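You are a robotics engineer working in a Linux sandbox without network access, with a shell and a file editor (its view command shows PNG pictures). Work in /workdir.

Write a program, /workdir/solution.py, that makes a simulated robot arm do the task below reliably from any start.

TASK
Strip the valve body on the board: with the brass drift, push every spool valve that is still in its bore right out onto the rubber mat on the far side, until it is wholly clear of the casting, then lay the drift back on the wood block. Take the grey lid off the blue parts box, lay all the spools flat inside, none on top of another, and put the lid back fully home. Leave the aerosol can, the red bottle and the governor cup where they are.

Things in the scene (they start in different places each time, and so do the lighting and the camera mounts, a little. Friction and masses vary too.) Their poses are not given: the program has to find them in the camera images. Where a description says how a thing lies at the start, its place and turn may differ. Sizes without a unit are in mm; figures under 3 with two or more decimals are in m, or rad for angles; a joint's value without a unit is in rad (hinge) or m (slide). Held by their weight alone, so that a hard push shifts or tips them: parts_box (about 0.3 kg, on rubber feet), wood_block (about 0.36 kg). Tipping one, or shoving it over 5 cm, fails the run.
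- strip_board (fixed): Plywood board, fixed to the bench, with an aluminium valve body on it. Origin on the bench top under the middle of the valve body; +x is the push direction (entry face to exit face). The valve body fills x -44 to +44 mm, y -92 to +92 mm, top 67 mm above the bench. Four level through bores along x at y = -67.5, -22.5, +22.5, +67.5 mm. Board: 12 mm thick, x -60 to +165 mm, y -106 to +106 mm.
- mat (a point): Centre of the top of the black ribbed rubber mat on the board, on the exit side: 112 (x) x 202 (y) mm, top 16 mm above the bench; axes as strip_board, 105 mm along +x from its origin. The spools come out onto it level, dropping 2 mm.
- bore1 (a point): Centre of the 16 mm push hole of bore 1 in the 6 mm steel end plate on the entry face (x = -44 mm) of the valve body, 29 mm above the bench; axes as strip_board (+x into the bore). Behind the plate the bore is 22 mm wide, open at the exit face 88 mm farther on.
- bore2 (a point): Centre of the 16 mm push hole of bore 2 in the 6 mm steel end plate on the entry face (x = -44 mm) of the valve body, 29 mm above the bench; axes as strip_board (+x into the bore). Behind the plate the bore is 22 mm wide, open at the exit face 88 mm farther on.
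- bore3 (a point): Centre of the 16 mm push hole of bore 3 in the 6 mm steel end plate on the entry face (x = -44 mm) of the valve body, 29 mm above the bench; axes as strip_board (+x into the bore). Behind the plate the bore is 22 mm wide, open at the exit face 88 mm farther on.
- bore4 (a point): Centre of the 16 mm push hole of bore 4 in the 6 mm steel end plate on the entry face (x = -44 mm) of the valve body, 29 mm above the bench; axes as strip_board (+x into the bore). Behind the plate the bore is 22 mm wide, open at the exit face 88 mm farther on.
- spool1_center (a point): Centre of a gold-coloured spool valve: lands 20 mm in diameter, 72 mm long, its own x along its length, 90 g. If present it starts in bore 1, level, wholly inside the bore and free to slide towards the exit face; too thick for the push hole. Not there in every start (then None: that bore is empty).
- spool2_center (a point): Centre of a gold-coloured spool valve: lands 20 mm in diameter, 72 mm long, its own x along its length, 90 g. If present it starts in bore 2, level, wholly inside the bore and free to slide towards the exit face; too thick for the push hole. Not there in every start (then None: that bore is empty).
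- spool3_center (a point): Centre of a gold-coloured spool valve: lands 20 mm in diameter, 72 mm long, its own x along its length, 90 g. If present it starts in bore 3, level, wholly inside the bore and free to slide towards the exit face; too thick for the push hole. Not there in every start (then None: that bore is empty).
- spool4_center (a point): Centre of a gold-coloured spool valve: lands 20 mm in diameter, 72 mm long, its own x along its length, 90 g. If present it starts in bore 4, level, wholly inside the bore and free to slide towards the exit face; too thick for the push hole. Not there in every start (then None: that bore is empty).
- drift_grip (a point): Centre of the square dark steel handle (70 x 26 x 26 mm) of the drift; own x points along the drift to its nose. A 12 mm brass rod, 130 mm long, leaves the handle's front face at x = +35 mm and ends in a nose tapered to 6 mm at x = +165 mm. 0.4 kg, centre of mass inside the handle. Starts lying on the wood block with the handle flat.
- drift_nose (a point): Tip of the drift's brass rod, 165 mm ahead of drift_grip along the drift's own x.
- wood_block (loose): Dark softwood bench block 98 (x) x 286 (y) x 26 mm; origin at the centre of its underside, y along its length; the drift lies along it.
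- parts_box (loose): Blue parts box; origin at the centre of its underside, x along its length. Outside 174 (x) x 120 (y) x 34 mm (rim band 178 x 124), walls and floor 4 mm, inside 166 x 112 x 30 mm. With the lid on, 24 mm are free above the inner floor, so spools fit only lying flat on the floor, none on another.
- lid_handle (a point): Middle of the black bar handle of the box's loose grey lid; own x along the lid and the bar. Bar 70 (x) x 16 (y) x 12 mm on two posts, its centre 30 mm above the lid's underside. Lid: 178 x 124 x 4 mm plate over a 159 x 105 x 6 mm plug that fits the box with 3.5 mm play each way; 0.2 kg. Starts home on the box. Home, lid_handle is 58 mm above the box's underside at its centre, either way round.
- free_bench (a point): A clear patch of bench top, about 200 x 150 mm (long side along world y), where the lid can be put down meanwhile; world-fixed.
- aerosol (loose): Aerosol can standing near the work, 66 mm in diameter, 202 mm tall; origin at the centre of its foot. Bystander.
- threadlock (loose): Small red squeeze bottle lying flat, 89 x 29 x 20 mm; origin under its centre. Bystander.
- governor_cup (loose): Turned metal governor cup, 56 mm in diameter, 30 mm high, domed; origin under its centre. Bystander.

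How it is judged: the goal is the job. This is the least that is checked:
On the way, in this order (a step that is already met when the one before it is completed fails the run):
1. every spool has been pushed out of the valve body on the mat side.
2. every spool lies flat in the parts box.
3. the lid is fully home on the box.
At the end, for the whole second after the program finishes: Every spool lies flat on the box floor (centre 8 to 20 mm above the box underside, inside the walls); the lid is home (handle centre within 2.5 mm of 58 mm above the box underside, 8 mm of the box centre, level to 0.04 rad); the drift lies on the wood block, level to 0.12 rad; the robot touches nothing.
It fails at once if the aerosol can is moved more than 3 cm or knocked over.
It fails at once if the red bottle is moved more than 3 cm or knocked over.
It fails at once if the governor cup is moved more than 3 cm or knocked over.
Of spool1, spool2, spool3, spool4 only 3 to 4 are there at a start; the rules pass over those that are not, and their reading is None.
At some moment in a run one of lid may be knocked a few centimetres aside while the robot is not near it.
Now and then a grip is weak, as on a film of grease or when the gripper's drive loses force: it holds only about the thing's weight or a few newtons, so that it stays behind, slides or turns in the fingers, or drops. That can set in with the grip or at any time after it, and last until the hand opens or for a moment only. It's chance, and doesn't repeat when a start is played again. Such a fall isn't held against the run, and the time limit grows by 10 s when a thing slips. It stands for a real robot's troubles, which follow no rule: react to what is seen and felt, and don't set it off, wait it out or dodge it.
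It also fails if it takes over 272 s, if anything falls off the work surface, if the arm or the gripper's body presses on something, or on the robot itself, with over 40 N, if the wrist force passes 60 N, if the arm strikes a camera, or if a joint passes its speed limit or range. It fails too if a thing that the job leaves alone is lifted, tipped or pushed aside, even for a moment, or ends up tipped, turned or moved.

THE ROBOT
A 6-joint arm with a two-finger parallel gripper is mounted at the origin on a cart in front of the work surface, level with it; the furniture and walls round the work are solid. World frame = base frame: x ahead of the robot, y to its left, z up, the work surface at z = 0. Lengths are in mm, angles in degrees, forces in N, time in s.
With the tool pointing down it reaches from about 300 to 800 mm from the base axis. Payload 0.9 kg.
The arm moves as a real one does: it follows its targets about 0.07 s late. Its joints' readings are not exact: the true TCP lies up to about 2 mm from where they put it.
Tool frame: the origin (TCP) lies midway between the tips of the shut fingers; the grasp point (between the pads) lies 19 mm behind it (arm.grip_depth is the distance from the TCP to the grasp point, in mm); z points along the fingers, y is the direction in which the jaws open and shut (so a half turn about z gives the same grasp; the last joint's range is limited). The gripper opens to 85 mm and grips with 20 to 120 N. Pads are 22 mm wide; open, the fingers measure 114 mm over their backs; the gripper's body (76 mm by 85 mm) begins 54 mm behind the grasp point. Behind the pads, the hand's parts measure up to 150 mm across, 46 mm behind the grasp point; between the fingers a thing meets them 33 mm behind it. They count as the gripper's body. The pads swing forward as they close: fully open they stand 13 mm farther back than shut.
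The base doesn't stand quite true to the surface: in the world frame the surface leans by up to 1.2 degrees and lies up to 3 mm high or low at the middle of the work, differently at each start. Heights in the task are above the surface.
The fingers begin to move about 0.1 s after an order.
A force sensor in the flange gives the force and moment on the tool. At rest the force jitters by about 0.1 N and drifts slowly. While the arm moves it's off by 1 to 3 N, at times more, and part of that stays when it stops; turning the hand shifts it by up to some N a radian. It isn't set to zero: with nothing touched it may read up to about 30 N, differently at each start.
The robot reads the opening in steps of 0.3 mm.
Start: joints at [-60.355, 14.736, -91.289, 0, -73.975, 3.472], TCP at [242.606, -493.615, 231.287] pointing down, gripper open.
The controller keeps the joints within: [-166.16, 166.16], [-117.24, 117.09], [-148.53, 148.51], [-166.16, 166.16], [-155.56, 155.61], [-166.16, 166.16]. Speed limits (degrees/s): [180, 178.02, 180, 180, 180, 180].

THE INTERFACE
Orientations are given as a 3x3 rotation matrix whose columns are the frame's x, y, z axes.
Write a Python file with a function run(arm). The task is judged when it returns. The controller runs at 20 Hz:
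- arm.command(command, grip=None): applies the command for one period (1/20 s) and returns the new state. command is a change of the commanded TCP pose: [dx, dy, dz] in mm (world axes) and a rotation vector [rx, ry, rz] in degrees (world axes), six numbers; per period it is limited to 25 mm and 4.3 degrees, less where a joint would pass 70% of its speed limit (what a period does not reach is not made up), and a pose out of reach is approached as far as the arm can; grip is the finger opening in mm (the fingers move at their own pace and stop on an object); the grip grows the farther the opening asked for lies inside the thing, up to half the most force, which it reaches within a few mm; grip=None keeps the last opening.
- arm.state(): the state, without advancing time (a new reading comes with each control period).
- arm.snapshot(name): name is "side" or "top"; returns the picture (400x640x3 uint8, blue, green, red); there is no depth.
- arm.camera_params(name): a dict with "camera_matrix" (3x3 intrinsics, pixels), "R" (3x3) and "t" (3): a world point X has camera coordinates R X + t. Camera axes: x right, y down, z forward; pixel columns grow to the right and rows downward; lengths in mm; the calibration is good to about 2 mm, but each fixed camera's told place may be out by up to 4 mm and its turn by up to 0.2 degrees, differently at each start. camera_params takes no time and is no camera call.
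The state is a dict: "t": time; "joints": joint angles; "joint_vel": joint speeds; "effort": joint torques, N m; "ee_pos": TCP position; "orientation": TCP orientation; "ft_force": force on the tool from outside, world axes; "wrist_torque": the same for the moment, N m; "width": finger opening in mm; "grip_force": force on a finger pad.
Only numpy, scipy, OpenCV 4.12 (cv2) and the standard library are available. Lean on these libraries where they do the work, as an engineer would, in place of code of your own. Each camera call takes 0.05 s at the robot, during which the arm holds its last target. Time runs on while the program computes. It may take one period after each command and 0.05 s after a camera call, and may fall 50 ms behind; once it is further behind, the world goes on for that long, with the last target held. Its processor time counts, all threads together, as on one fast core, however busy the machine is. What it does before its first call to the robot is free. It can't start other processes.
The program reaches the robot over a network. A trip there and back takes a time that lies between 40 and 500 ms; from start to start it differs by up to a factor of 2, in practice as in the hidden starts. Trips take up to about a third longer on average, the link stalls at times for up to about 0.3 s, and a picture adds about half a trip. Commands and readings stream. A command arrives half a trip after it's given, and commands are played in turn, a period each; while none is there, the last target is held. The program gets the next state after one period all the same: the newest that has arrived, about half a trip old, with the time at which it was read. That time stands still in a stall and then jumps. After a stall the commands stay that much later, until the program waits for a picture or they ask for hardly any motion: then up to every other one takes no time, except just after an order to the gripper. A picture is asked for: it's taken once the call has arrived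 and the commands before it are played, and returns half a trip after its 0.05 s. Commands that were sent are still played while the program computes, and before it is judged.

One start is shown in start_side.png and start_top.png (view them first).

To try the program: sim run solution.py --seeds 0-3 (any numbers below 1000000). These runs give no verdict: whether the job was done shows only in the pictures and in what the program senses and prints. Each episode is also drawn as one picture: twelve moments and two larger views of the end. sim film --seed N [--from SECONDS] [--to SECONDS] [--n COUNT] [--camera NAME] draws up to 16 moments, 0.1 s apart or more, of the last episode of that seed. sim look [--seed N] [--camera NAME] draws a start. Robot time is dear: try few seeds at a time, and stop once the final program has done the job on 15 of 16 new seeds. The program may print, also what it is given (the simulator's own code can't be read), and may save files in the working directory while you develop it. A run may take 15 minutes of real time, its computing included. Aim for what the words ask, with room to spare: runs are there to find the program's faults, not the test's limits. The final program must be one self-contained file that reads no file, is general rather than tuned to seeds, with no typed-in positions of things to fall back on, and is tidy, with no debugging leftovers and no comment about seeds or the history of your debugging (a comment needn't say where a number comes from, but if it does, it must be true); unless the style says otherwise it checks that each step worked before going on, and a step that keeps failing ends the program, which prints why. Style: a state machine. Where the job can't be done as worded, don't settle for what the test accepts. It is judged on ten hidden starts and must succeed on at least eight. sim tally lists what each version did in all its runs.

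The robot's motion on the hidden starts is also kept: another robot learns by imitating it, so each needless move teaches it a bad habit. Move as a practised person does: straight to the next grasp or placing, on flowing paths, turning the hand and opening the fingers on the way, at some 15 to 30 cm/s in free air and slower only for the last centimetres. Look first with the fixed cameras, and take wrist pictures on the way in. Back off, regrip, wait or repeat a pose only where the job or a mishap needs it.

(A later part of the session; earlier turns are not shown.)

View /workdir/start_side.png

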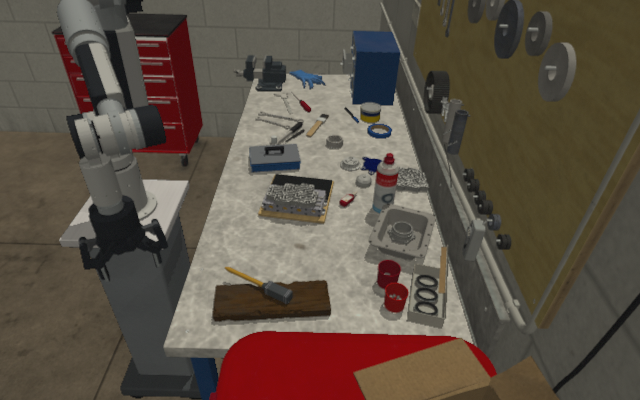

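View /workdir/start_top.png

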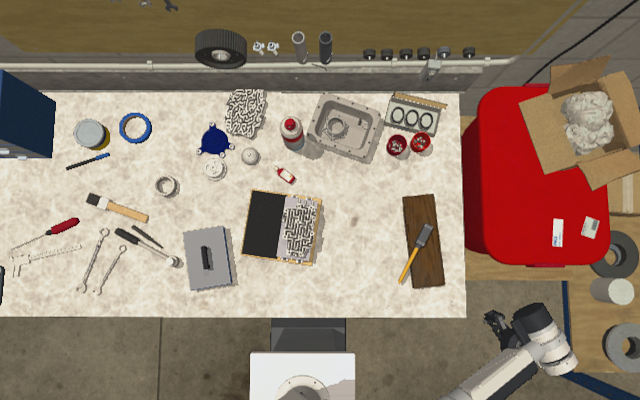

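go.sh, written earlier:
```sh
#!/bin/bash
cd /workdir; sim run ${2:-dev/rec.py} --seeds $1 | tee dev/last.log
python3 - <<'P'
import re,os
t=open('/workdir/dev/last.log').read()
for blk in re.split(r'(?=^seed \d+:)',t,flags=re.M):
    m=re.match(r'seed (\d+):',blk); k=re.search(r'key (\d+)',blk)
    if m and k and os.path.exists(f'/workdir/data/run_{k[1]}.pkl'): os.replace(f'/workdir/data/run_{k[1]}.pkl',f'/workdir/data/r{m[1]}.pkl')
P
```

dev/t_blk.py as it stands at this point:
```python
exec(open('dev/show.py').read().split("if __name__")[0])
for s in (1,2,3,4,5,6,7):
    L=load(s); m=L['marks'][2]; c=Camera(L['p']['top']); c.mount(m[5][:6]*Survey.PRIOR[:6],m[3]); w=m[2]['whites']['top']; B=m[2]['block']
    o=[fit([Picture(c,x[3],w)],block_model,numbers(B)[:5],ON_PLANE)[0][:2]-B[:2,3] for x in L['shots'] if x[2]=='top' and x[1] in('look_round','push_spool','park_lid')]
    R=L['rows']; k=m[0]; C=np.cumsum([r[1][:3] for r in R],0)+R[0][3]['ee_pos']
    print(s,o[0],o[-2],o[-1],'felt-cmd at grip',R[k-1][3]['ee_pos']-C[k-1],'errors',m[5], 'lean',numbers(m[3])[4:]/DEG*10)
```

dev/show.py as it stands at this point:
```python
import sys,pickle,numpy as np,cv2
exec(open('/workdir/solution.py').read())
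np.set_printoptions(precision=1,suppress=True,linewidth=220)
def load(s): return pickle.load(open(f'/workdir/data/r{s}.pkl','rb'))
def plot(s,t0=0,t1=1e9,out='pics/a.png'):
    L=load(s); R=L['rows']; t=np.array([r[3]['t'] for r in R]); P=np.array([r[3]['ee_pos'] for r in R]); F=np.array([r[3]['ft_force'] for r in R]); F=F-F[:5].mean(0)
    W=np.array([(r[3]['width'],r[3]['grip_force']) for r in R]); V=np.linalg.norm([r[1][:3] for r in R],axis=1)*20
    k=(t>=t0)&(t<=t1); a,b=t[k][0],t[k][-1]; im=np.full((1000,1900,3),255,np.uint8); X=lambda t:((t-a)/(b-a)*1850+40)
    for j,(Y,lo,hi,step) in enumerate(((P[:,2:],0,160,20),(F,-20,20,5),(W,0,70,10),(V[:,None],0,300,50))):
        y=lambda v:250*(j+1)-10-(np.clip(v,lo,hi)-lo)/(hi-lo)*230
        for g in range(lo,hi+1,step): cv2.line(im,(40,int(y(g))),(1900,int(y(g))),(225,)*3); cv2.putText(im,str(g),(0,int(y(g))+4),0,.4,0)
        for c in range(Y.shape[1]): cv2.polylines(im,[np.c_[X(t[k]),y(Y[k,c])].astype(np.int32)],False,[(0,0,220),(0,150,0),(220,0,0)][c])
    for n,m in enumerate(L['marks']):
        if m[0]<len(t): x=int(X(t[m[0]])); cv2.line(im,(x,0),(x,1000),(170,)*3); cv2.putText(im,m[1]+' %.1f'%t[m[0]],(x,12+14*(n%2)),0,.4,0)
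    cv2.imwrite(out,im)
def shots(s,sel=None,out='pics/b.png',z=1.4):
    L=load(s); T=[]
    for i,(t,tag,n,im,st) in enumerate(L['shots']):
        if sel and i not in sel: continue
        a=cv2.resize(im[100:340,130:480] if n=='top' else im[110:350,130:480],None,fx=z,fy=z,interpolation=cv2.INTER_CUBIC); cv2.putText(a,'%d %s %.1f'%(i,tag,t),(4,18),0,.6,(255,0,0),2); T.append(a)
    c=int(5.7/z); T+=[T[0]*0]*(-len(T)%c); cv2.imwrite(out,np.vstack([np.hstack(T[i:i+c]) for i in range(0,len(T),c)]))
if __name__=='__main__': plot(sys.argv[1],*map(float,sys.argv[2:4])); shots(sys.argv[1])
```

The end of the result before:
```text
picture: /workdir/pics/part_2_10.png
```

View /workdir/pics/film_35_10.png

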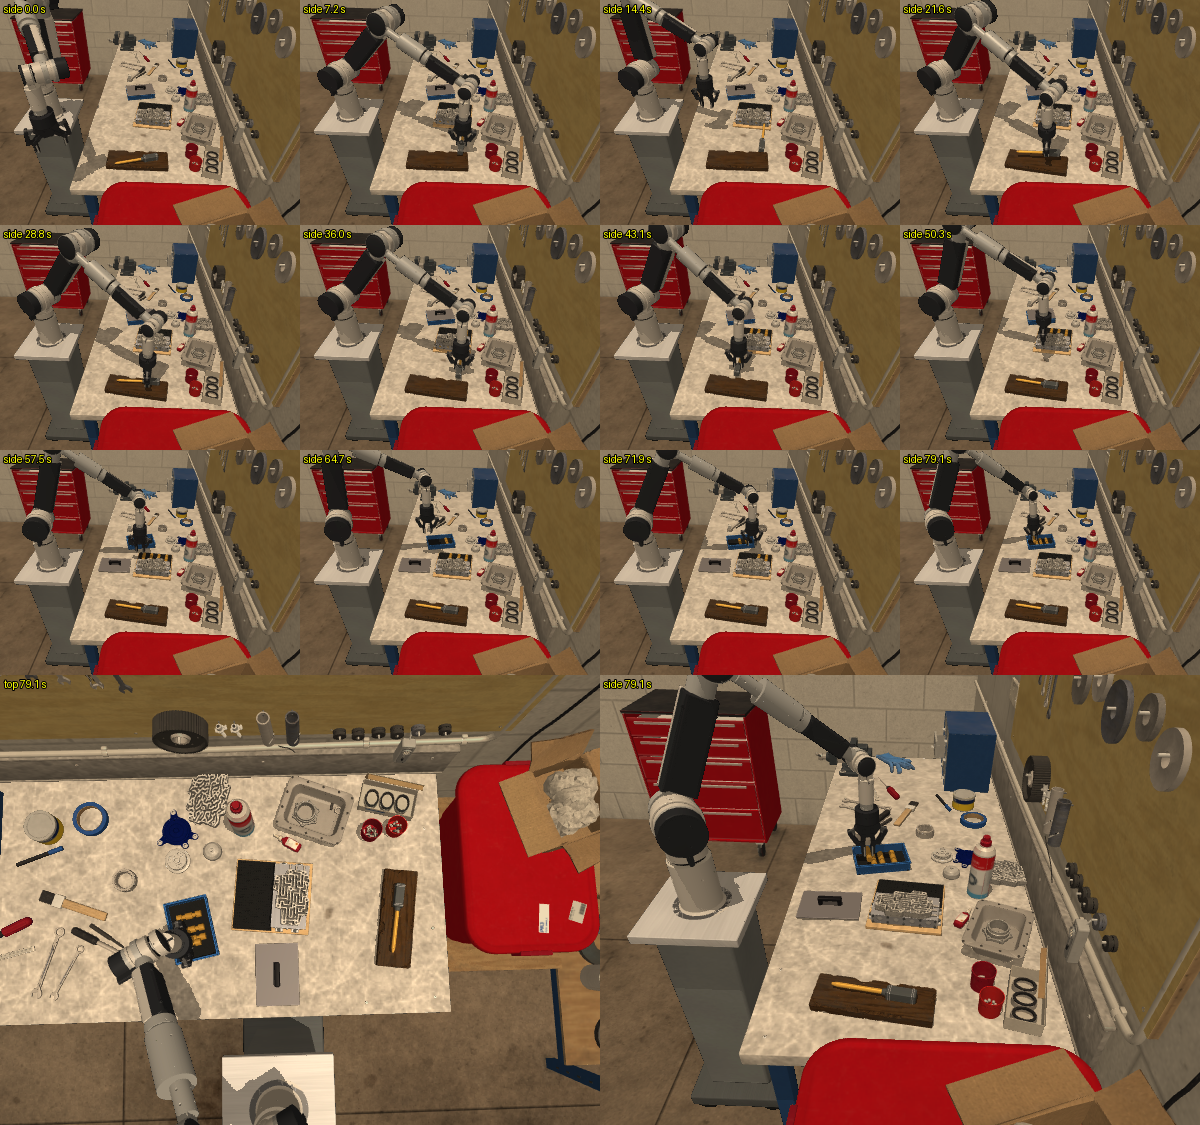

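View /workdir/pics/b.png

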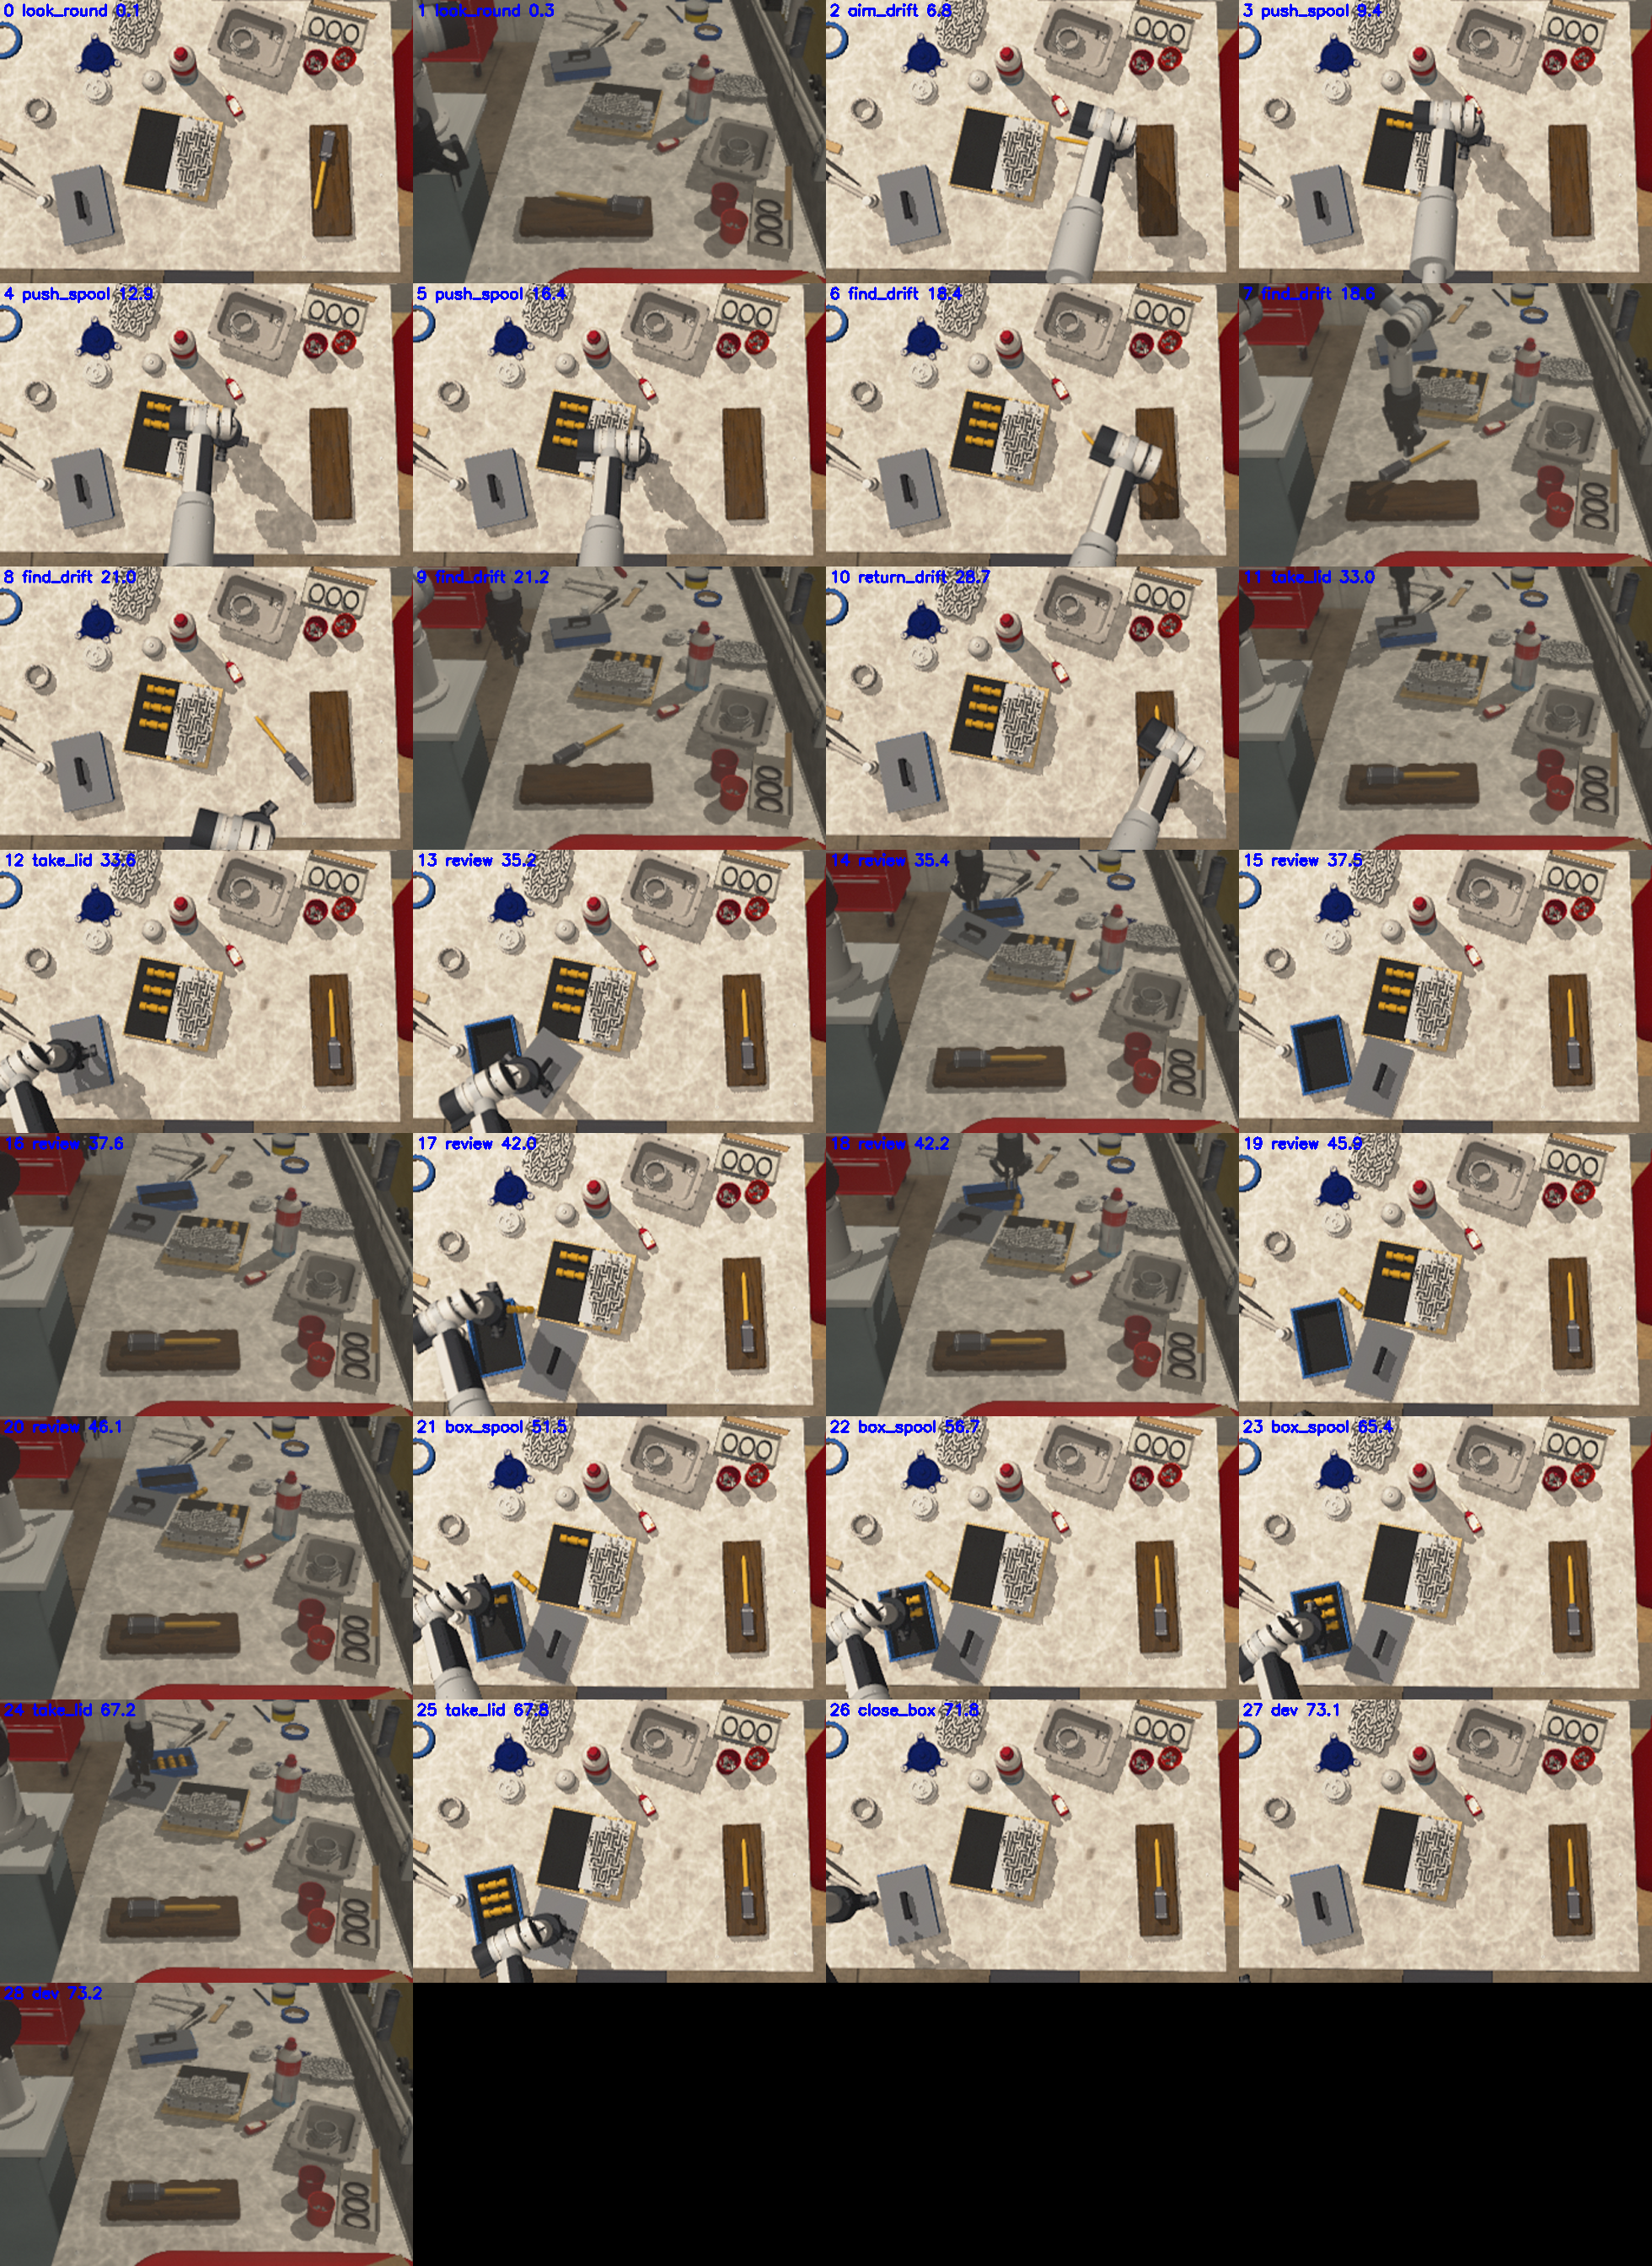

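```bash
cd /workdir; python3 - <<'E'
import cv2,numpy as np
a=cv2.imread('pics/film_35_10.png'); R=lambda x:cv2.resize(x,None,fx=8,fy=8,interpolation=cv2.INTER_CUBIC)
b=cv2.imread('pics/part_2_10.png'); h,w=b.shape[0]//4,b.shape[1]//4
T=[cv2.resize(b[i*h+100:i*h+150,j*w+65:j*w+125],(200,167),interpolation=cv2.INTER_CUBIC) for i in range(4) for j in range(4)]
cv2.imwrite('pics/a.png',np.vstack([np.hstack([R(a[880:980,140:240]),R(a[795:895,830:930])]),np.hstack(T[:8]),np.hstack(T[8:])]))
E
```

View /workdir/pics/a.png

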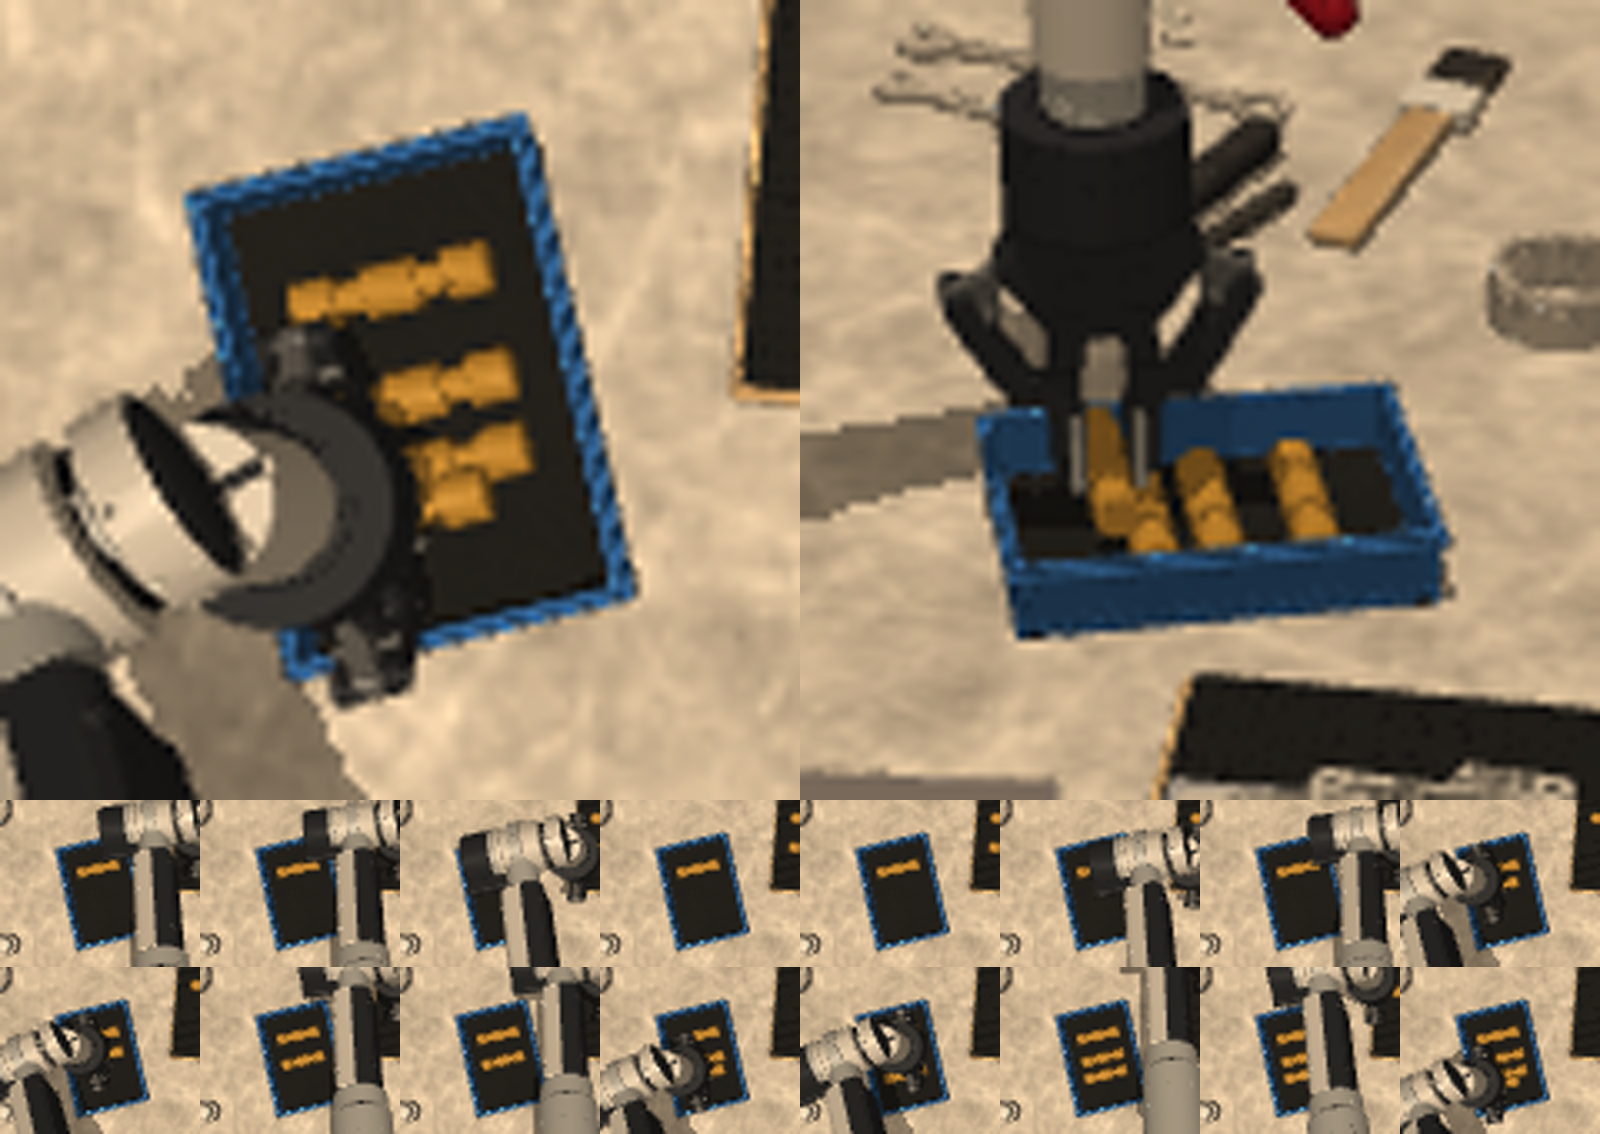

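```bash
cd /workdir; cat > dev/t_slots.py <<'E'
exec(open('dev/show.py').read().split("if __name__")[0])
for s in sys.argv[1:]:
    L=load(s); M=L['marks']; i=[i for i,m in enumerate(M) if m[1]=='close_box'][0]
    box=M[i][2]['box']; box=box if box[0,0]>0 else box@HALF_TURN
    f=lambda S:np.array(sorted([np.r_[local(box,p)[:2],wrap(p[3]-numbers(box)[3]-np.pi/2,np.pi)/DEG] for p in S],key=lambda v:-v[0]))
    print(s,'planned',f(M[i-1][2]['boxed'])[:,0],'seen',*f(M[i][2]['boxed']))
E
python3 dev/t_slots.py 2 3 4 5 6 7 8 9
```

```text
2 planned [ 58.7  23.7 -11.3 -46.3] seen [63.6  1.4 -0.3] [23.   1.8  0.5] [0.  1.  0.2] [-49.4   1.5  -0.1]
3 planned [ 51.  17. -17. -51.] seen [53.1  0.   0.1] [21.4  0.5  0.2] [-13.6   0.3   0.4] [-51.6   0.6  -0.1]
4 planned [ 51.  17. -17. -51.] seen [51.9  0.6  0.4] [18.1  0.6  1. ] [-15.6   0.9  -0.2] [-51.    1.4   0.4]
5 planned [ 51.  17. -17.] seen [51.2 -0.4  0. ] [19.4  0.5  0.4] [-22.8   0.6   0. ]
6 planned [ 57.5   8.3 -26. ] seen [57.5  0.7  0.3] [19.2 -0.3 -0.1] [-33.7   0.2   0.3]
7 planned [ 53.  18. -17.] seen [61.7  0.6  0.2] [27.3  0.5  0. ] [-16.7   0.9  -0.6]
8 planned [ 51.  17. -17.] seen [54.8  0.4 -0. ] [20.2  1.7  0.1] [-16.1   1.    0.6]
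9 planned [ 53.1  19.5 -14.  -48. ] seen [53.1  1.6  0.4] [24.6  1.7  0.5] [-11.7   1.4  -0.1] [-45.4   1.9   0.4]
```

```bash
cd /workdir; cat > dev/t_rise.py <<'E'
exec(open('dev/show.py').read().split("if __name__")[0])
for s in (5,7):
    L=load(s); M=L['marks']; R=L['rows']
    for a,b in zip(M,M[1:]):
        if a[1]=='box_spool':
            k=b[0]; P=np.array([r[3]['ee_pos'] for r in R[k-1:k+16]]); P-=P[0]; P=P[(P[:,2]>0.3)&(P[:,2]<32)]
            print(s,*P)
E
python3 dev/t_rise.py
```

```text
5 [-2.1 -2.1  2.3] [-2.9 -2.9  7.8] [-3.1 -4.4 18.7] [-2.  -6.9 30.3]
5 [-2.4 -1.8  4.2] [-3.2 -2.8 11. ] [-2.8 -4.  20.6] [-1.2 -6.6 31.6]
5 [-2.5 -2.   4. ] [-3.5 -2.8 11. ] [-3.7 -3.3 19. ]
7 [-0.6 -0.3  0.4] [-2.  -1.1  3. ] [-3.2 -1.7  8.6] [-4.1 -2.2 17. ] [-4.2 -3.2 28.1]
7 [-2.  -1.4  2.4] [-3.3 -2.5  9.6] [-3.  -3.6 19. ] [-0.9 -5.3 29.7]
7 [-2.2 -1.6  3.4] [-3.3 -2.4  9.7] [-3.4 -2.6 18.5] [-3.5 -3.1 29.1]
```

```bash
cd /workdir && wc -l dev/p*.py && cat dev/p2_motion.py dev/p3_job.py
```

```bash
cd /workdir && cat dev/p1_vision.py
```

```bash
cd /workdir && cat dev/rec.py dev/go.sh dev/faults.txt dev/t_slots.py dev/show.py; sim tally
```

```text
  567 dev/p1_vision.py
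  248 dev/p2_motion.py
  633 dev/p3_job.py
    7 dev/probe.py
 1455 total


# ---------------------------------------------------------------- motion

PERIOD = 0.05
FAST, NEAR, ACCELERATION = 270.0, 110.0, 800.0
TURN_LEVER = 200.0                         # mm of path that one rad of turn counts for
TOUCH_FORCE, PRESS_LIMIT = 4.5, 42.0
SHOULDER_Z, UPPER_ARM, FOREARM, WRIST_Z = 256.0, 410.0, 464.0, 292.0
HALF_TURN = frame(yaw=np.pi)
FINGERS_DOWN = np.diag([1.0, -1.0, -1.0, 1.0])

# A hand pose to pass at up to speed; the corner there is rounded over blend mm.
Via = namedtuple("Via", "pose speed blend", defaults=(FAST, 40.0))


def lifted(T, dz):
    return frame(z=dz) @ T


def at_height(T, z):
    return lifted(T, z - T[2, 3])


def setback(width):
    """How far the fingertips stand behind the TCP at this opening: they swing on 57 mm links."""
    return 57 * (0.995 - np.sqrt(1 - (width / 114 - 0.1) ** 2))


def timed_path(points, speeds, blends, acceleration):
    """One pose per period along the rounded polyline through points, from rest to rest."""
    weights = np.r_[1, 1, 1, [TURN_LEVER] * 3]
    points = np.array(points) * weights
    lengths = np.linalg.norm(np.diff(points, axis=0), axis=1) + 1e-9
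    knots, limits = [points[0]], [speeds[0]]
    for i in range(1, len(points)):
        last = i == len(points) - 1
        before = 0 if last else min(blends[i - 1], lengths[i - 1] * (0.8 if i == 1 else 0.5))
        after = 0 if last else min(blends[i - 1], lengths[i] * (0.8 if i == len(points) - 2 else 0.5))
        entry = points[i] + (points[i - 1] - points[i]) * before / lengths[i - 1]
        line = np.linspace(knots[-1], entry, int(np.linalg.norm(entry - knots[-1])) + 4)[1:]
        knots.extend(line)
        limits.extend([speeds[i - 1]] * len(line))
        if not last:
            leave = points[i] + (points[i + 1] - points[i]) * after / lengths[i]
            u = np.linspace(0, 1, int(before + after) + 4)[1:, None]
            knots.extend((1 - u) ** 2 * entry + 2 * u * (1 - u) * points[i] + u ** 2 * leave)
            limits.extend(speeds[i - 1] + u[:, 0] * (speeds[i] - speeds[i - 1]))
    knots, limits = np.array(knots), np.array(limits, float)
    keep = np.r_[True, np.linalg.norm(np.diff(knots, axis=0), axis=1) > 1e-4]
    knots, limits = knots[keep], limits[keep]
    if len(knots) < 3:
        return points[-1:] / weights
    steps = np.diff(knots, axis=0)
    ds = np.linalg.norm(steps, axis=1)
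    bend = 2 * np.linalg.norm(np.diff(unit(steps), axis=0), axis=1) / (ds[1:] + ds[:-1])
    square = np.minimum(limits ** 2, np.r_[0, 2 * ACCELERATION / (bend + 1e-9), 0])
    ramp = 2 * acceleration * np.r_[0, np.cumsum(ds)]
    square = np.minimum(np.minimum.accumulate(square - ramp) + ramp,
                        np.minimum.accumulate((square + ramp)[::-1])[::-1] - ramp)
    speed = np.sqrt(np.maximum(square, 0))
    times = np.r_[0, np.cumsum(2 * ds / (speed[1:] + speed[:-1]))]
    ticks = np.linspace(0, times[-1], int(np.ceil(times[-1] / PERIOD)) + 1)[1:]
    return np.array([np.interp(ticks, times, column) for column in knots.T]).T / weights


def hidden(camera, hand_pose, points):
    """Which points the arm hides from the camera, taking it as a string of balls."""
    tcp, up = hand_pose[:3, 3], np.array([0, 0, 1.0])
    out = unit(tcp * (1, 1, 0))
    shoulder, wrist = SHOULDER_Z * up, tcp + WRIST_Z * up
    span = np.linalg.norm(wrist - shoulder)
    rise = np.arcsin((wrist[2] - SHOULDER_Z) / span) + np.arccos(
        np.clip((UPPER_ARM ** 2 + span ** 2 - FOREARM ** 2) / (2 * UPPER_ARM * span), -1, 1))
    elbow = shoulder + UPPER_ARM * (np.cos(rise) * out + np.sin(rise) * up)
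    left, jaws = np.cross(up, out), hand_pose[:3, 1]
    balls = np.r_[np.linspace(tcp + 70 * up, wrist, 7), np.linspace(wrist, elbow, 14),
                  np.linspace(wrist - 15 * left, wrist + 55 * left, 3), [tcp + 70 * up + s * jaws for s in (25, -25)]]
    sights = unit(np.asarray(points, float) - camera.eye)
    return (np.linalg.norm(np.cross(sights[:, None], balls - camera.eye), axis=2) < 47).any(axis=1)


class Hand:
    """Moves the hand frame: origin at the TCP, x along the tool's x, z up when the fingers point down."""

    WRIST_RANGE = 155 * DEG

    def __init__(self, arm, survey):
        self.arm, self.survey = arm, survey
        self.state = arm.state()
        self.target = self._read()
        self.forces = deque([self.state["ft_force"]], maxlen=12)
        self.torques = deque([self.state["wrist_torque"]], maxlen=12)
        self.held_width = self.held_force = None
        self.grip_changed = self.grip_faltered = False
        self.offset, self.offset_spread = np.zeros(2), 9 * np.eye(2)

    def _read(self):
        T = np.eye(4)
        T[:3, :3], T[:3, 3] = self.state["orientation"], self.state["ee_pos"]
        return T @ FINGERS_DOWN

    def from_world(self, T):
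        return frame(*self.offset) @ np.linalg.inv(self.survey.bench) @ T

    @property
    def pose(self):
        """The commanded pose."""
        return self.from_world(self.target)

    @property
    def felt_pose(self):
        """The pose that the joints report."""
        return self.from_world(self._read())

    @property
    def dropped(self):
        return self.held_width is not None and not -3 < self.state["width"] - self.held_width < 5

    def force(self, count=1):
        return np.mean(list(self.forces)[-count:], axis=0)

    def torque(self, count=1):
        return np.mean(list(self.torques)[-count:], axis=0)

    def register(self, before, after, surprise, noise):
        """Kalman update of the offset between where the joints and the cameras put the hand.

        A thing gripped at pose before was seen surprise mm away from pose after. Across the
        jaws it is centred in the hand; along them it keeps the error made in gripping it.
        noise gives the doubt in mm of those two parts.
        """
        H = np.array([after[:2, 1], after[:2, 0] - before[:2, 0]])
        spread = self.offset_spread + np.eye(2)
        gain = spread @ H.T @ np.linalg.inv(H @ spread @ H.T + np.diag(np.square(noise)))
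        self.offset = self.offset + gain @ np.array([after[:2, 1] @ surprise[:2], after[:2, 0] @ surprise[:2]])
        self.offset_spread = spread - gain @ H @ spread

    def step(self, pose=None, grip=None):
        target = self.target if pose is None else self.survey.bench @ frame(*-self.offset) @ pose
        turn = Rotation.from_matrix(target[:3, :3] @ self.target[:3, :3].T).as_rotvec(degrees=True)
        self.state = self.arm.command(np.r_[target[:3, 3] - self.target[:3, 3], turn], grip=grip)
        self.target = target
        self.forces.append(self.state["ft_force"])
        self.torques.append(self.state["wrist_torque"])
        if self.held_width is not None:
            self.grip_changed |= self.state["grip_force"] < self.held_force - 6
            self.grip_faltered |= self.state["grip_force"] < 20

    def wait_for(self, condition, periods):
        for _ in range(periods):
            if condition():
                return True
            self.step()
        return condition()

    @staticmethod
    def wrist_angle(pose):
        """Angle of the last joint with the hand at pose."""
        return wrap(np.arctan2(pose[1, 3], pose[0, 3]) - np.arctan2(pose[1, 0], pose[0, 0]))

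    def turning(self, poses):
        """How far the last joint turns through the poses; far more if one is beyond its range."""
        angles = np.array([self.wrist_angle(p) for p in [self.pose, *poses]])
        return np.abs(np.diff(angles)).sum() + 100 * np.clip(np.abs(angles[1:]) - self.WRIST_RANGE, 0, None).sum()

    def choose_hold(self, hold, *places):
        """The hold (hand pose in a thing's frame) or its half turn, whichever turns the wrist less."""
        return min((hold, hold @ HALF_TURN), key=lambda h: self.turning([place @ h for place in places]))

    def plan(self, vias, acceleration=ACCELERATION):
        points = []
        for pose in [self.pose] + [via.pose for via in vias]:
            point = numbers(pose)
            point[3] = np.arctan2(point[1], point[0]) - self.wrist_angle(pose)
            points.append(point)
        path = timed_path(points, [v.speed for v in vias], [v.blend for v in vias], acceleration)
        return [frame(*point) for point in path]

    def arc(self, goal, height):
        """Vias that rise to height and cross over to above goal."""
        here = self.pose
        vias = [Via(at_height(here, height), FAST, 45)] if here[2, 3] < height - 3 else []
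        return vias + [Via(at_height(goal, height), FAST, 45)]

    def travel(self, vias, grip):
        """Step along the vias until the held thing is dropped; the fingers move once they are clear of the start."""
        start = self.pose
        for pose in self.plan(vias):
            self.step(pose, grip if np.linalg.norm(pose[:3, 3] - start[:3, 3]) > 38 else None)
            if self.dropped:
                return
            yield pose

    def move(self, vias, grip=None):
        for _ in self.travel(vias, grip):
            pass

    def lower(self, vias, goal, above, below, grip=None):
        """Follow the vias, then feel down from above to below goal. Returns the touch's height over goal, or None.

        Readings come late, so the target leads the reported height by no more than the arm's
        stiffness, which grows towards the base, turns into a safe force.
        """
        stiffness = 10 * (500 / np.hypot(*goal[:2, 3])) ** 1.5
        lead = min(PRESS_LIMIT / stiffness, 5.5)
        speed = lead / 0.36
        top, bottom = goal[2, 3] + above, goal[2, 3] - below
        for pose in self.travel(vias + [Via(at_height(goal, top), NEAR, 1), Via(at_height(goal, top - 5), speed)], grip):
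            # A thing that has slid in the fingers hangs lower.
            if pose[2, 3] < top + 1 + 10 * self.grip_changed and np.linalg.norm(pose[:2, 3] - goal[:2, 3]) < 0.3:
                break
        top = z = self.pose[2, 3]
        base, stuck = self.force(3)[2], 0
        while not self.dropped:
            felt = self.felt_pose[2, 3]
            if felt > top + 3:
                base = np.median([force[2] for force in self.forces][-5:])
            elif self.force()[2] - base > TOUCH_FORCE or stuck > 25:
                self.step(at_height(goal, felt))
                return felt - goal[2, 3]
            if z <= bottom and (felt < bottom + 2 or not below):
                break
            descent = np.clip((lead - (min(felt, top) - z)) / 0.1, 0, speed) * PERIOD
            stuck = stuck + 1 if descent < 0.02 or z <= bottom else 0
            z = max(z - descent, bottom)
            self.step(at_height(goal, z))
        return None

    def close(self, size):
        self.step(grip=size - 10)

    def gripped(self, size):
        """Wait for the fingers to stop; True if they press on a thing of that size."""
        def firm():
            return abs(self.state["width"] - size + 1) < 3 and self.state["grip_force"] > 25

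        self.held_width = self.state["width"] if self.wait_for(firm, 16) else None
        self.held_force = self.state["grip_force"]
        self.grip_changed = self.grip_faltered = False
        return self.held_width is not None

    def open(self, width):
        self.held_width, self.grip_changed = None, False
        self.step(grip=width)

    def opened(self, width):
        return self.wait_for(lambda: self.state["width"] > width - 4, 16)


# ---------------------------------------------------------------- the job

BOARD_RECT, BODY_RECT, MAT_RECT = (-60, 165, -106, 106), (-44, 44, -92, 92), (44, 165, -106, 106)
BLOCK_RECT, BOX_RECT, INSIDE_RECT = (-49, 49, -143, 143), (-89, 89, -62, 62), (-83, 83, -56, 56)

# Where the hand grips each thing, in the thing's frame. The drift is held near its centre of mass.
DRIFT_HOLD, SPOOL_HOLD, LID_HOLD = frame(x=21, z=-9), frame(z=-6.5), frame(z=BAR_Z - 12)
DRIFT_OPENING, SPOOL_OPENING, LID_OPENING, BOX_OPENING = 48.0, 32.0, 42.0, 25.0
BAR_WIDTH = 16.0

# Places of the drift's nose along a bore: to be looked at, clear of the plate, and through the plate.
VIEW_X, CLEAR_X, THROUGH_X = -80.0, -62.0, -37.0
RISE = 2.0                                 # a tilted rod rides this far above the hole's centre
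MAX_TRIES, MAX_VISITS = 4, 12


class GiveUp(Exception):
    """The job can't go on; the message says why."""


def local(T, point):
    return apply(np.linalg.inv(T), (point[0], point[1], T[2, 3]))


def within(T, rectangle, point, margin=0.0):
    x, y, _ = local(T, point)
    return rectangle[0] - margin < x < rectangle[1] + margin and rectangle[2] - margin < y < rectangle[3] + margin


def grown(rectangle, margin):
    return np.array(rectangle) + margin * np.array([-1, 1, -1, 1])


def cover(T, rectangle, z=0.0, count=7):
    """A grid of points over a rectangle of the frame T."""
    x0, x1, y0, y1 = rectangle
    return apply(T, np.mgrid[x0:x1:count * 1j, y0:y1:count * 1j, z:z + 1].reshape(3, -1).T)


def axis_points(pose):
    """Points along the middle of a spool."""
    return apply(frame(*pose), [(x, 0, 0) for x in np.linspace(-28, 28, 15)])[:, :2]


def spool_gap(points, spools):
    """Least distance from the points to the skin of any of the spools."""
    return min((cdist(points, axis_points(s)).min() - SPOOL_R for s in spools), default=np.inf)


def finger_points(T, opening):
    """Points on the backs of the fingertips."""
    return apply(T, [(x, s * (opening / 2 + 9), 0) for x in (-11, 0, 11) for s in (1, -1)])[:, :2]


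class Job:
    """State machine: each state is a method that does one step, checks it and returns the next state."""

    def __init__(self, arm):
        self.arm = arm
        self.cameras = {name: Camera(arm.camera_params(name)) for name in ("top", "side")}
        self.survey = Survey(self.cameras)
        self.hand = Hand(arm, self.survey)
        self.whites = {}
        self.mishaps = Counter()
        self.board = self.block = self.box = self.drift = self.lid = self.parking = None   # 4x4 poses
        self.bottle = None                  # points of the red bottle
        self.full_bores, self.spool_count = [], 0
        self.doubtful_bore = None           # the one that showed least gold
        self.loose, self.boxed = [], []     # spools still to be laid in the box, and those lying flat in it
        self.hold = None                    # hand pose in the frame of the held thing
        self.hold_known = False             # the thing lay flat when gripped, and has not shifted since
        self.gripped_at = None              # where the held thing was seen before it was gripped
        self.parked_at = None               # where the lid was let go, until it has been seen there
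        self.box_opened = self.drift_stowed = False
        self.in_bore = None                 # y of the bore that the drift is in
        self.give = np.zeros(2)             # how far the drift has given way in the bores, sideways and up
< truncated lines 332-609 >
...       base, stuck = hand.force(3), 0
        while path:
            felt, ahead = self.nose(hand.felt_pose), self.nose(path[0])
            reached = felt[0] if abs(felt[1] - bore) < 8 else -np.inf
            if felt[0] < ENTRY_X - 4:
                base = hand.force(4)
            elif reached > -np.inf:
                force = self.board[:3, :3].T @ (hand.force() - base)
                if force[0] < (-11 if reached < THROUGH_X + 10 else -20) or stuck > 20:
                    return "the drift was blocked"
                self.give = np.clip(self.give + 0.04 * (force[1:] - np.clip(force[1:], -3, 3)), -4, 4)
            # Until the nose is known to be through the plate, the target leads it by little.
            if abs(ahead[1] - bore) < 8 and reached < THROUGH_X and ahead[0] > max(reached, ENTRY_X - 5) + 11:
                stuck += 1
                hand.step()
            else:
                hand.step(frame(*(self.board[:3, 1:3] @ (self.give - given))) @ path.popleft())
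            if hand.dropped or hand.grip_faltered:
                return "the drift slipped"
        return None

    def push_spool(self):
        hand, bore = self.hand, self.full_bores[0]
        end, speed = (52.0, 60.0) if self.tilt(52, bore) > 3 * DEG else (60.0, 90.0)
        vias = self.way_out()
        vias.append(Via(self.at_bore(CLEAR_X, bore), 140 if vias else 70, 11))
        vias += [Via(self.at_bore(ENTRY_X - 5, bore), 80, 2), Via(self.at_bore(THROUGH_X + 9, bore), 32, 3)]
        trouble = self.slide(vias + [Via(self.at_bore(x, bore), speed, 5) for x in (-10, 12, 35, end)], bore)
        x, y, _ = self.nose(hand.pose)
        self.in_bore = min(BORE_YS, key=lambda b: abs(b - y)) if x > CLEAR_X + 8 else None
        while not trouble:
            rear = spool_rear(self.picture("top"), self.board, bore)
            print("rear", rear, end, self.give)
            empty = rear is None and bore == self.doubtful_bore and self.spool_count == len(BORE_YS)
            if empty or (rear is not None and rear > EXIT_X + 4):
                self.spool_count -= empty
                self.full_bores.remove(bore)
                return self.push_spool if self.full_bores else self.return_drift
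            if rear is None or end > 70:
                trouble = "the spool did not come out"
            else:
                end += min(EXIT_X + 10 - rear, 20)
                trouble = self.slide([Via(self.at_bore(end, bore), 40)], bore)
        self.hold_known = False
        return self.mishap(trouble, self.find_drift if hand.dropped else self.return_drift)

    def return_drift(self):
        """Lay the drift along the middle of the block, whichever way round is handier."""
        hand = self.hand
        rests = [self.block @ frame(0, 0, BLOCK_TOP + HANDLE_R, yaw) @ frame(-65) for yaw in (np.pi / 2, -np.pi / 2)]
        rest = min(rests, key=lambda T: np.linalg.norm(T[:2, 3]) + 150 * min(
            hand.turning([T @ self.hold, self.lid @ turn]) for turn in (np.eye(4), HALF_TURN)))
        goal = rest @ self.hold
        vias = self.way_out()
        height = BODY_TOP + (8 if self.hold_known else 25)
        vias += [Via(at_height(vias[-1].pose if vias else hand.pose, height), 200, 30), Via(at_height(goal, height))]
        touch = hand.lower(vias, goal, 8 if self.hold_known else 28, 0)
        if hand.dropped:
            return self.mishap("the drift was dropped", self.find_drift)
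        self.in_bore, self.drift = None, rest
        top = self.let_go(LID_OPENING)
        if self.full_bores or not self.hold_known or hand.grip_faltered or (touch or 0) > 4:
            return self.find_drift
        if not self.see_lid(top, around(self.box[:2, 3], 200)):
            return self.mishap("the lid was not found", self.review)
        return self.take_lid

    def find_drift(self):
        """After a mishap with the drift: look where it lies now, and go on with what is left to do."""
        points = np.r_[cover(self.block, grown(BLOCK_RECT, 40)), cover(self.board, (-300, 165, -130, 130)),
                       cover(self.box, BOX_RECT)]
        top, side = self.clear_view(points)
        block = find_block(top)
        if block is not None and np.linalg.norm(block[:2] - self.block[:2, 3]) > 4:
            self.block = frame(*block)
        self.full_bores = [y for y in self.full_bores if (spool_rear(top, self.board, y) or 0) < EXIT_X + 4]
        drift = find_fallen_drift(top, side, self.support)
        if self.in_bore is not None:
            if drift is None or within(self.board, (ENTRY_X - 6, 80, -92, 92), apply(drift, (NOSE_X, 0, 0))):
                drift = find_drift_in_bore(top, self.board, self.in_bore)
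            else:
                self.in_bore = None
        if drift is None:
            return self.mishap("the drift was not found", self.find_drift)
        self.drift = drift
        self.drift_stowed = self.drift_on_block and not self.full_bores
        if not self.drift_stowed:
            return self.take_drift
        return self.take_lid if self.see_lid(top, around(self.box[:2, 3], 200)) else self.review

    # ------------------------------------------------------------ the lid

    def take_lid(self):
        hand = self.hand
        self.hold_known = self.lid[2, 3] in (LID_HOME_Z, 0)
        self.hold = hand.choose_hold(LID_HOLD, self.lid)
        goal = self.lid @ self.hold
        over = hand.arc(goal, max(self.headroom(goal, 40), goal[2, 3] + 55))
        if self.hold_known:
            # The lid can be knocked until the hand is close, so it gets a last glance from just above.
            hand.move(over + [Via(lifted(goal, 30), 200)], LID_OPENING)
            if not lid_is_at(self.picture("side"), self.lid):
                return self.mishap("the lid has moved", self.review)
            hand.move([Via(goal, NEAR)])
        elif hand.lower(over, goal, 32, 12, LID_OPENING + 12) is not None:
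            hand.move([Via(lifted(hand.pose, 5), 50)])
        hand.close(BAR_WIDTH)
        top = self.picture("top")
        if not hand.gripped(BAR_WIDTH):
            hand.open(LID_OPENING)
            hand.opened(LID_OPENING)
            return self.mishap("the lid was not gripped", self.review)
        if not self.drift_stowed:
            laid, drift = self.drift, find_drift(top, BLOCK_TOP + HANDLE_R, around(apply(self.drift, (65, 0, 0)), 150))
            self.drift = laid if drift is None else frame(*drift)
            if drift is None or not self.drift_on_block:
                return self.mishap("the drift is not on the block", self.find_drift)
            surprise = apply(self.drift, (100, 0, 0)) - apply(laid, (100, 0, 0))
            print("laid", surprise)
            if np.linalg.norm(surprise) < 9:
                hand.register(self.gripped_at, laid, surprise, (1.5, 3.0))
        self.note_hold(self.lid)
        self.box_opened = self.drift_stowed = True
        if not (self.all_boxed and self.hold_known):
            return self.park_lid
        if self.lid[2, 3] == 0 and self.in_view(cover(self.box, (-66, 66, -40, 40), 14)):
            self.loose = self.see_box(top)
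            if not self.all_boxed:
                return self.mishap("the spools do not all lie flat in the box", self.review)
        else:
            print("box hidden")
        return self.close_box

    def park_lid(self):
        hand = self.hand
        goal = self.either_way(self.parking)
        height = max(self.headroom(goal, 115) + LID_HOLD[2, 3], hand.pose[2, 3] + 30) + (0 if self.hold_known else 20)
        touch = hand.lower(hand.arc(goal, height), goal, 6 if self.hold_known else 28, 0)
        if hand.dropped:
            return self.mishap("the lid was dropped", self.review)
        print("park touch", touch)
        self.lid = at_height(goal @ np.linalg.inv(self.hold), 0)
        self.parked_at = self.lid if self.hold_known and not hand.grip_changed else None
        top = self.let_go(SPOOL_OPENING)
        if self.boxed or not self.in_view(cover(self.board, (70, 130, -75, 75), 26)):
            return self.review
        if self.in_view(cover(self.box, grown(BOX_RECT, 4), BOX_RIM)):
            self.see_box(top)
        self.see_mat(top)
        return self.take_spool if len(self.loose) == self.spool_count else self.review

    def close_box(self):
        hand = self.hand
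        goal = self.either_way(lifted(self.box, LID_HOME_Z))
        vias, above = hand.arc(goal, max(self.headroom(goal, 115) + LID_HOLD[2, 3], goal[2, 3] + 40)), 10
        for _ in range(5):
            touch = hand.lower(vias, goal, above, 0.5)
            print("close touch", touch)
            if hand.dropped:
                return self.mishap("the lid was dropped", self.review)
            if touch is None or not 2.2 < touch < 9 or hand.grip_faltered:
                break
            # The plug has landed on the rim: the moment shows on which side, so move away from that.
            pressed = hand.torque()
            hand.move([Via(lifted(goal, 11), 50)])
            hand.wait_for(lambda: hand.felt_pose[2, 3] > goal[2, 3] + 10, 12)
            moment = goal[:3, :3].T @ (pressed - hand.torque())
            side = np.array([-moment[1] / 80, moment[0] / 52, 0])
            print("moment", moment * 100)
            goal = goal @ frame(*(-2.5 * side / max(np.abs(side).max(), 1e-6)))
            vias, above = [], 9
        felt_home = (touch is None or touch < 2.2) and not hand.grip_changed
        hand.open(SPOOL_OPENING)
        hand.opened(SPOOL_OPENING)
        away = 75 * unit((self.box[:3, 3] - self.cameras["top"].eye) * (0, 1, 0))
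        hand.move([Via(lifted(hand.pose, 60), 200, 30), Via(frame(*away) @ lifted(hand.pose, 110))])
        if self.lid_is_home(self.picture("top"), None if felt_home else self.picture("side")):
            return None
        return self.mishap("the lid is not home", self.review)

    def lid_is_home(self, top, side):
        """The lid is over the box and, if a side picture is given, as low in it as it was at the start."""
        over_box = self.see_lid(top, around(self.box[:2, 3], 170)) and self.lid[2, 3] == LID_HOME_Z
        if side is None or not over_box:
            return over_box

        def rise(traces, T):
            far = [t for t in traces if t.camera is side.camera and abs(t.normal[1]) > 0.8]
            per_mm = misfit(far, lifted(T, 1)) - misfit(far, T)
            return -np.mean(misfit(far, T) / per_mm) if far else np.nan

        at_start = rise(self.survey.traces["lid"], frame(*self.survey.poses["lid"]))
        now = rise(trace([side], shut_lid_model, self.lid, 2.5), self.lid)
        print("home", local(self.box, self.lid[:2, 3]), at_start, now)
        return not now - at_start > 2

    def review(self):
        """After a mishap at the box: find the lid and every spool again, and go on with what is left to do."""
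        points = np.r_[cover(self.board, grown(MAT_RECT, 40)), cover(self.box, grown(BOX_RECT, 50)),
                       cover(self.parking, grown(BOX_RECT, 30)), cover(at_height(self.hand.pose, 0), grown(BOX_RECT, 0))]
        top, side = self.clear_view(points)
        self.parked_at = None
        if not self.see_lid(top, REACH):
            return self.mishap("the lid was not found", self.review)
        if self.lid[2, 3] > 0:
            return None if self.all_boxed and self.lid_is_home(top, side) else self.take_lid
        self.loose = self.see_box(top)
        self.loose += [s for s in self.spools_in(top, REACH) if not within(self.box, BOX_RECT, s)]
        if self.loose:
            return self.take_spool
        return self.take_lid if self.all_boxed else self.mishap("a spool was not found", self.review)

    # ------------------------------------------------------------ the spools

    def take_spool(self):
        hand = self.hand

        def cost(spool):
            gap = spool_gap(finger_points(frame(*spool), SPOOL_OPENING), [s for s in self.loose if s is not spool])
            return np.linalg.norm(spool[:2] - hand.pose[:2, 3]) - 100 * min(gap, 3) - 20 * spool[2]

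        spool = min(self.loose, key=cost)
        self.loose = [s for s in self.loose if s is not spool]
        self.hold = hand.choose_hold(SPOOL_HOLD, frame(*spool))
        goal = frame(*spool) @ self.hold
        over = hand.arc(goal, max(self.headroom(goal, 25), goal[2, 3] + 45))
        self.hold_known = within(self.board, MAT_RECT, spool, -15)
        if self.hold_known:
            hand.move(over + [Via(lifted(goal, 15), NEAR, 2), Via(goal, 70)], SPOOL_OPENING)
        elif hand.lower(over, goal, max(BOX_RIM + 4 - goal[2, 3], 20), 6 * (spool[2] > 28), SPOOL_OPENING) is not None:
            hand.move([Via(lifted(hand.pose, 2), 50)])
        hand.close(2 * SPOOL_R)
        if not hand.gripped(2 * SPOOL_R):
            return self.mishap("a spool was not gripped", self.review)
        return self.box_spool

    def free_slot(self):
        """The first place in the box with room for a spool and the fingers, or else the roomiest."""
        slots = [frame(x, y, BOX_FLOOR + SPOOL_R, np.pi / 2) for y in (0, 14, -14) for x in np.arange(51, -52, -1)]
        slots += [frame(x, y, BOX_FLOOR + SPOOL_R) for x in (42, -42, 20, -20, 0) for y in (-28, -14, 0, 14, 28)]
        box = self.box if self.box[0, 0] > 0 else self.box @ HALF_TURN
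        best = (-np.inf, None)
        for slot in (box @ slot for slot in slots):
            body = spool_gap(apply(slot, [(x, 0, 0) for x in range(-28, 29, 8)])[:, :2], self.boxed) - SPOOL_R
            room = min(body, spool_gap(finger_points(slot, BOX_OPENING), self.boxed))
            if room > 2:
                return slot
            best = max(best, (room, slot), key=lambda b: b[0])
        return best[1]

    def box_spool(self):
        hand = self.hand
        slot = self.free_slot()
        goal = self.either_way(slot)
        height = max(self.headroom(goal, 38), hand.pose[2, 3] + 20) + (6 if self.hold_known else 20)
        touch = hand.lower(hand.arc(goal, height), goal, 8 if self.hold_known else 25, 0)
        if hand.dropped:
            return self.mishap("a spool was dropped", self.review)
        top = self.let_go(BOX_OPENING)
        print("spool touch", touch)
        self.boxed.append(numbers(slot)[:5])
        self.see_mat(top)
        if len(self.boxed) + len(self.loose) != self.spool_count:
            return self.mishap("a spool is not where it was left", self.review)
        lid_shows = self.in_view(cover(self.lid, BOX_RECT, 10))
        if self.loose:
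            if self.parked_at is not None and lid_shows:
                self.see_lid(top, around(self.lid[:2, 3], 150))
            return self.take_spool
        return self.take_lid if lid_shows and self.see_lid(top, around(self.lid[:2, 3], 180)) else self.review


def run(arm):
    try:
        Job(arm).run()
        print("Done: the spools are boxed, the lid is home and the drift is on its block.")
    except GiveUp as reason:
        print(f"Stopped: {reason}.")
```

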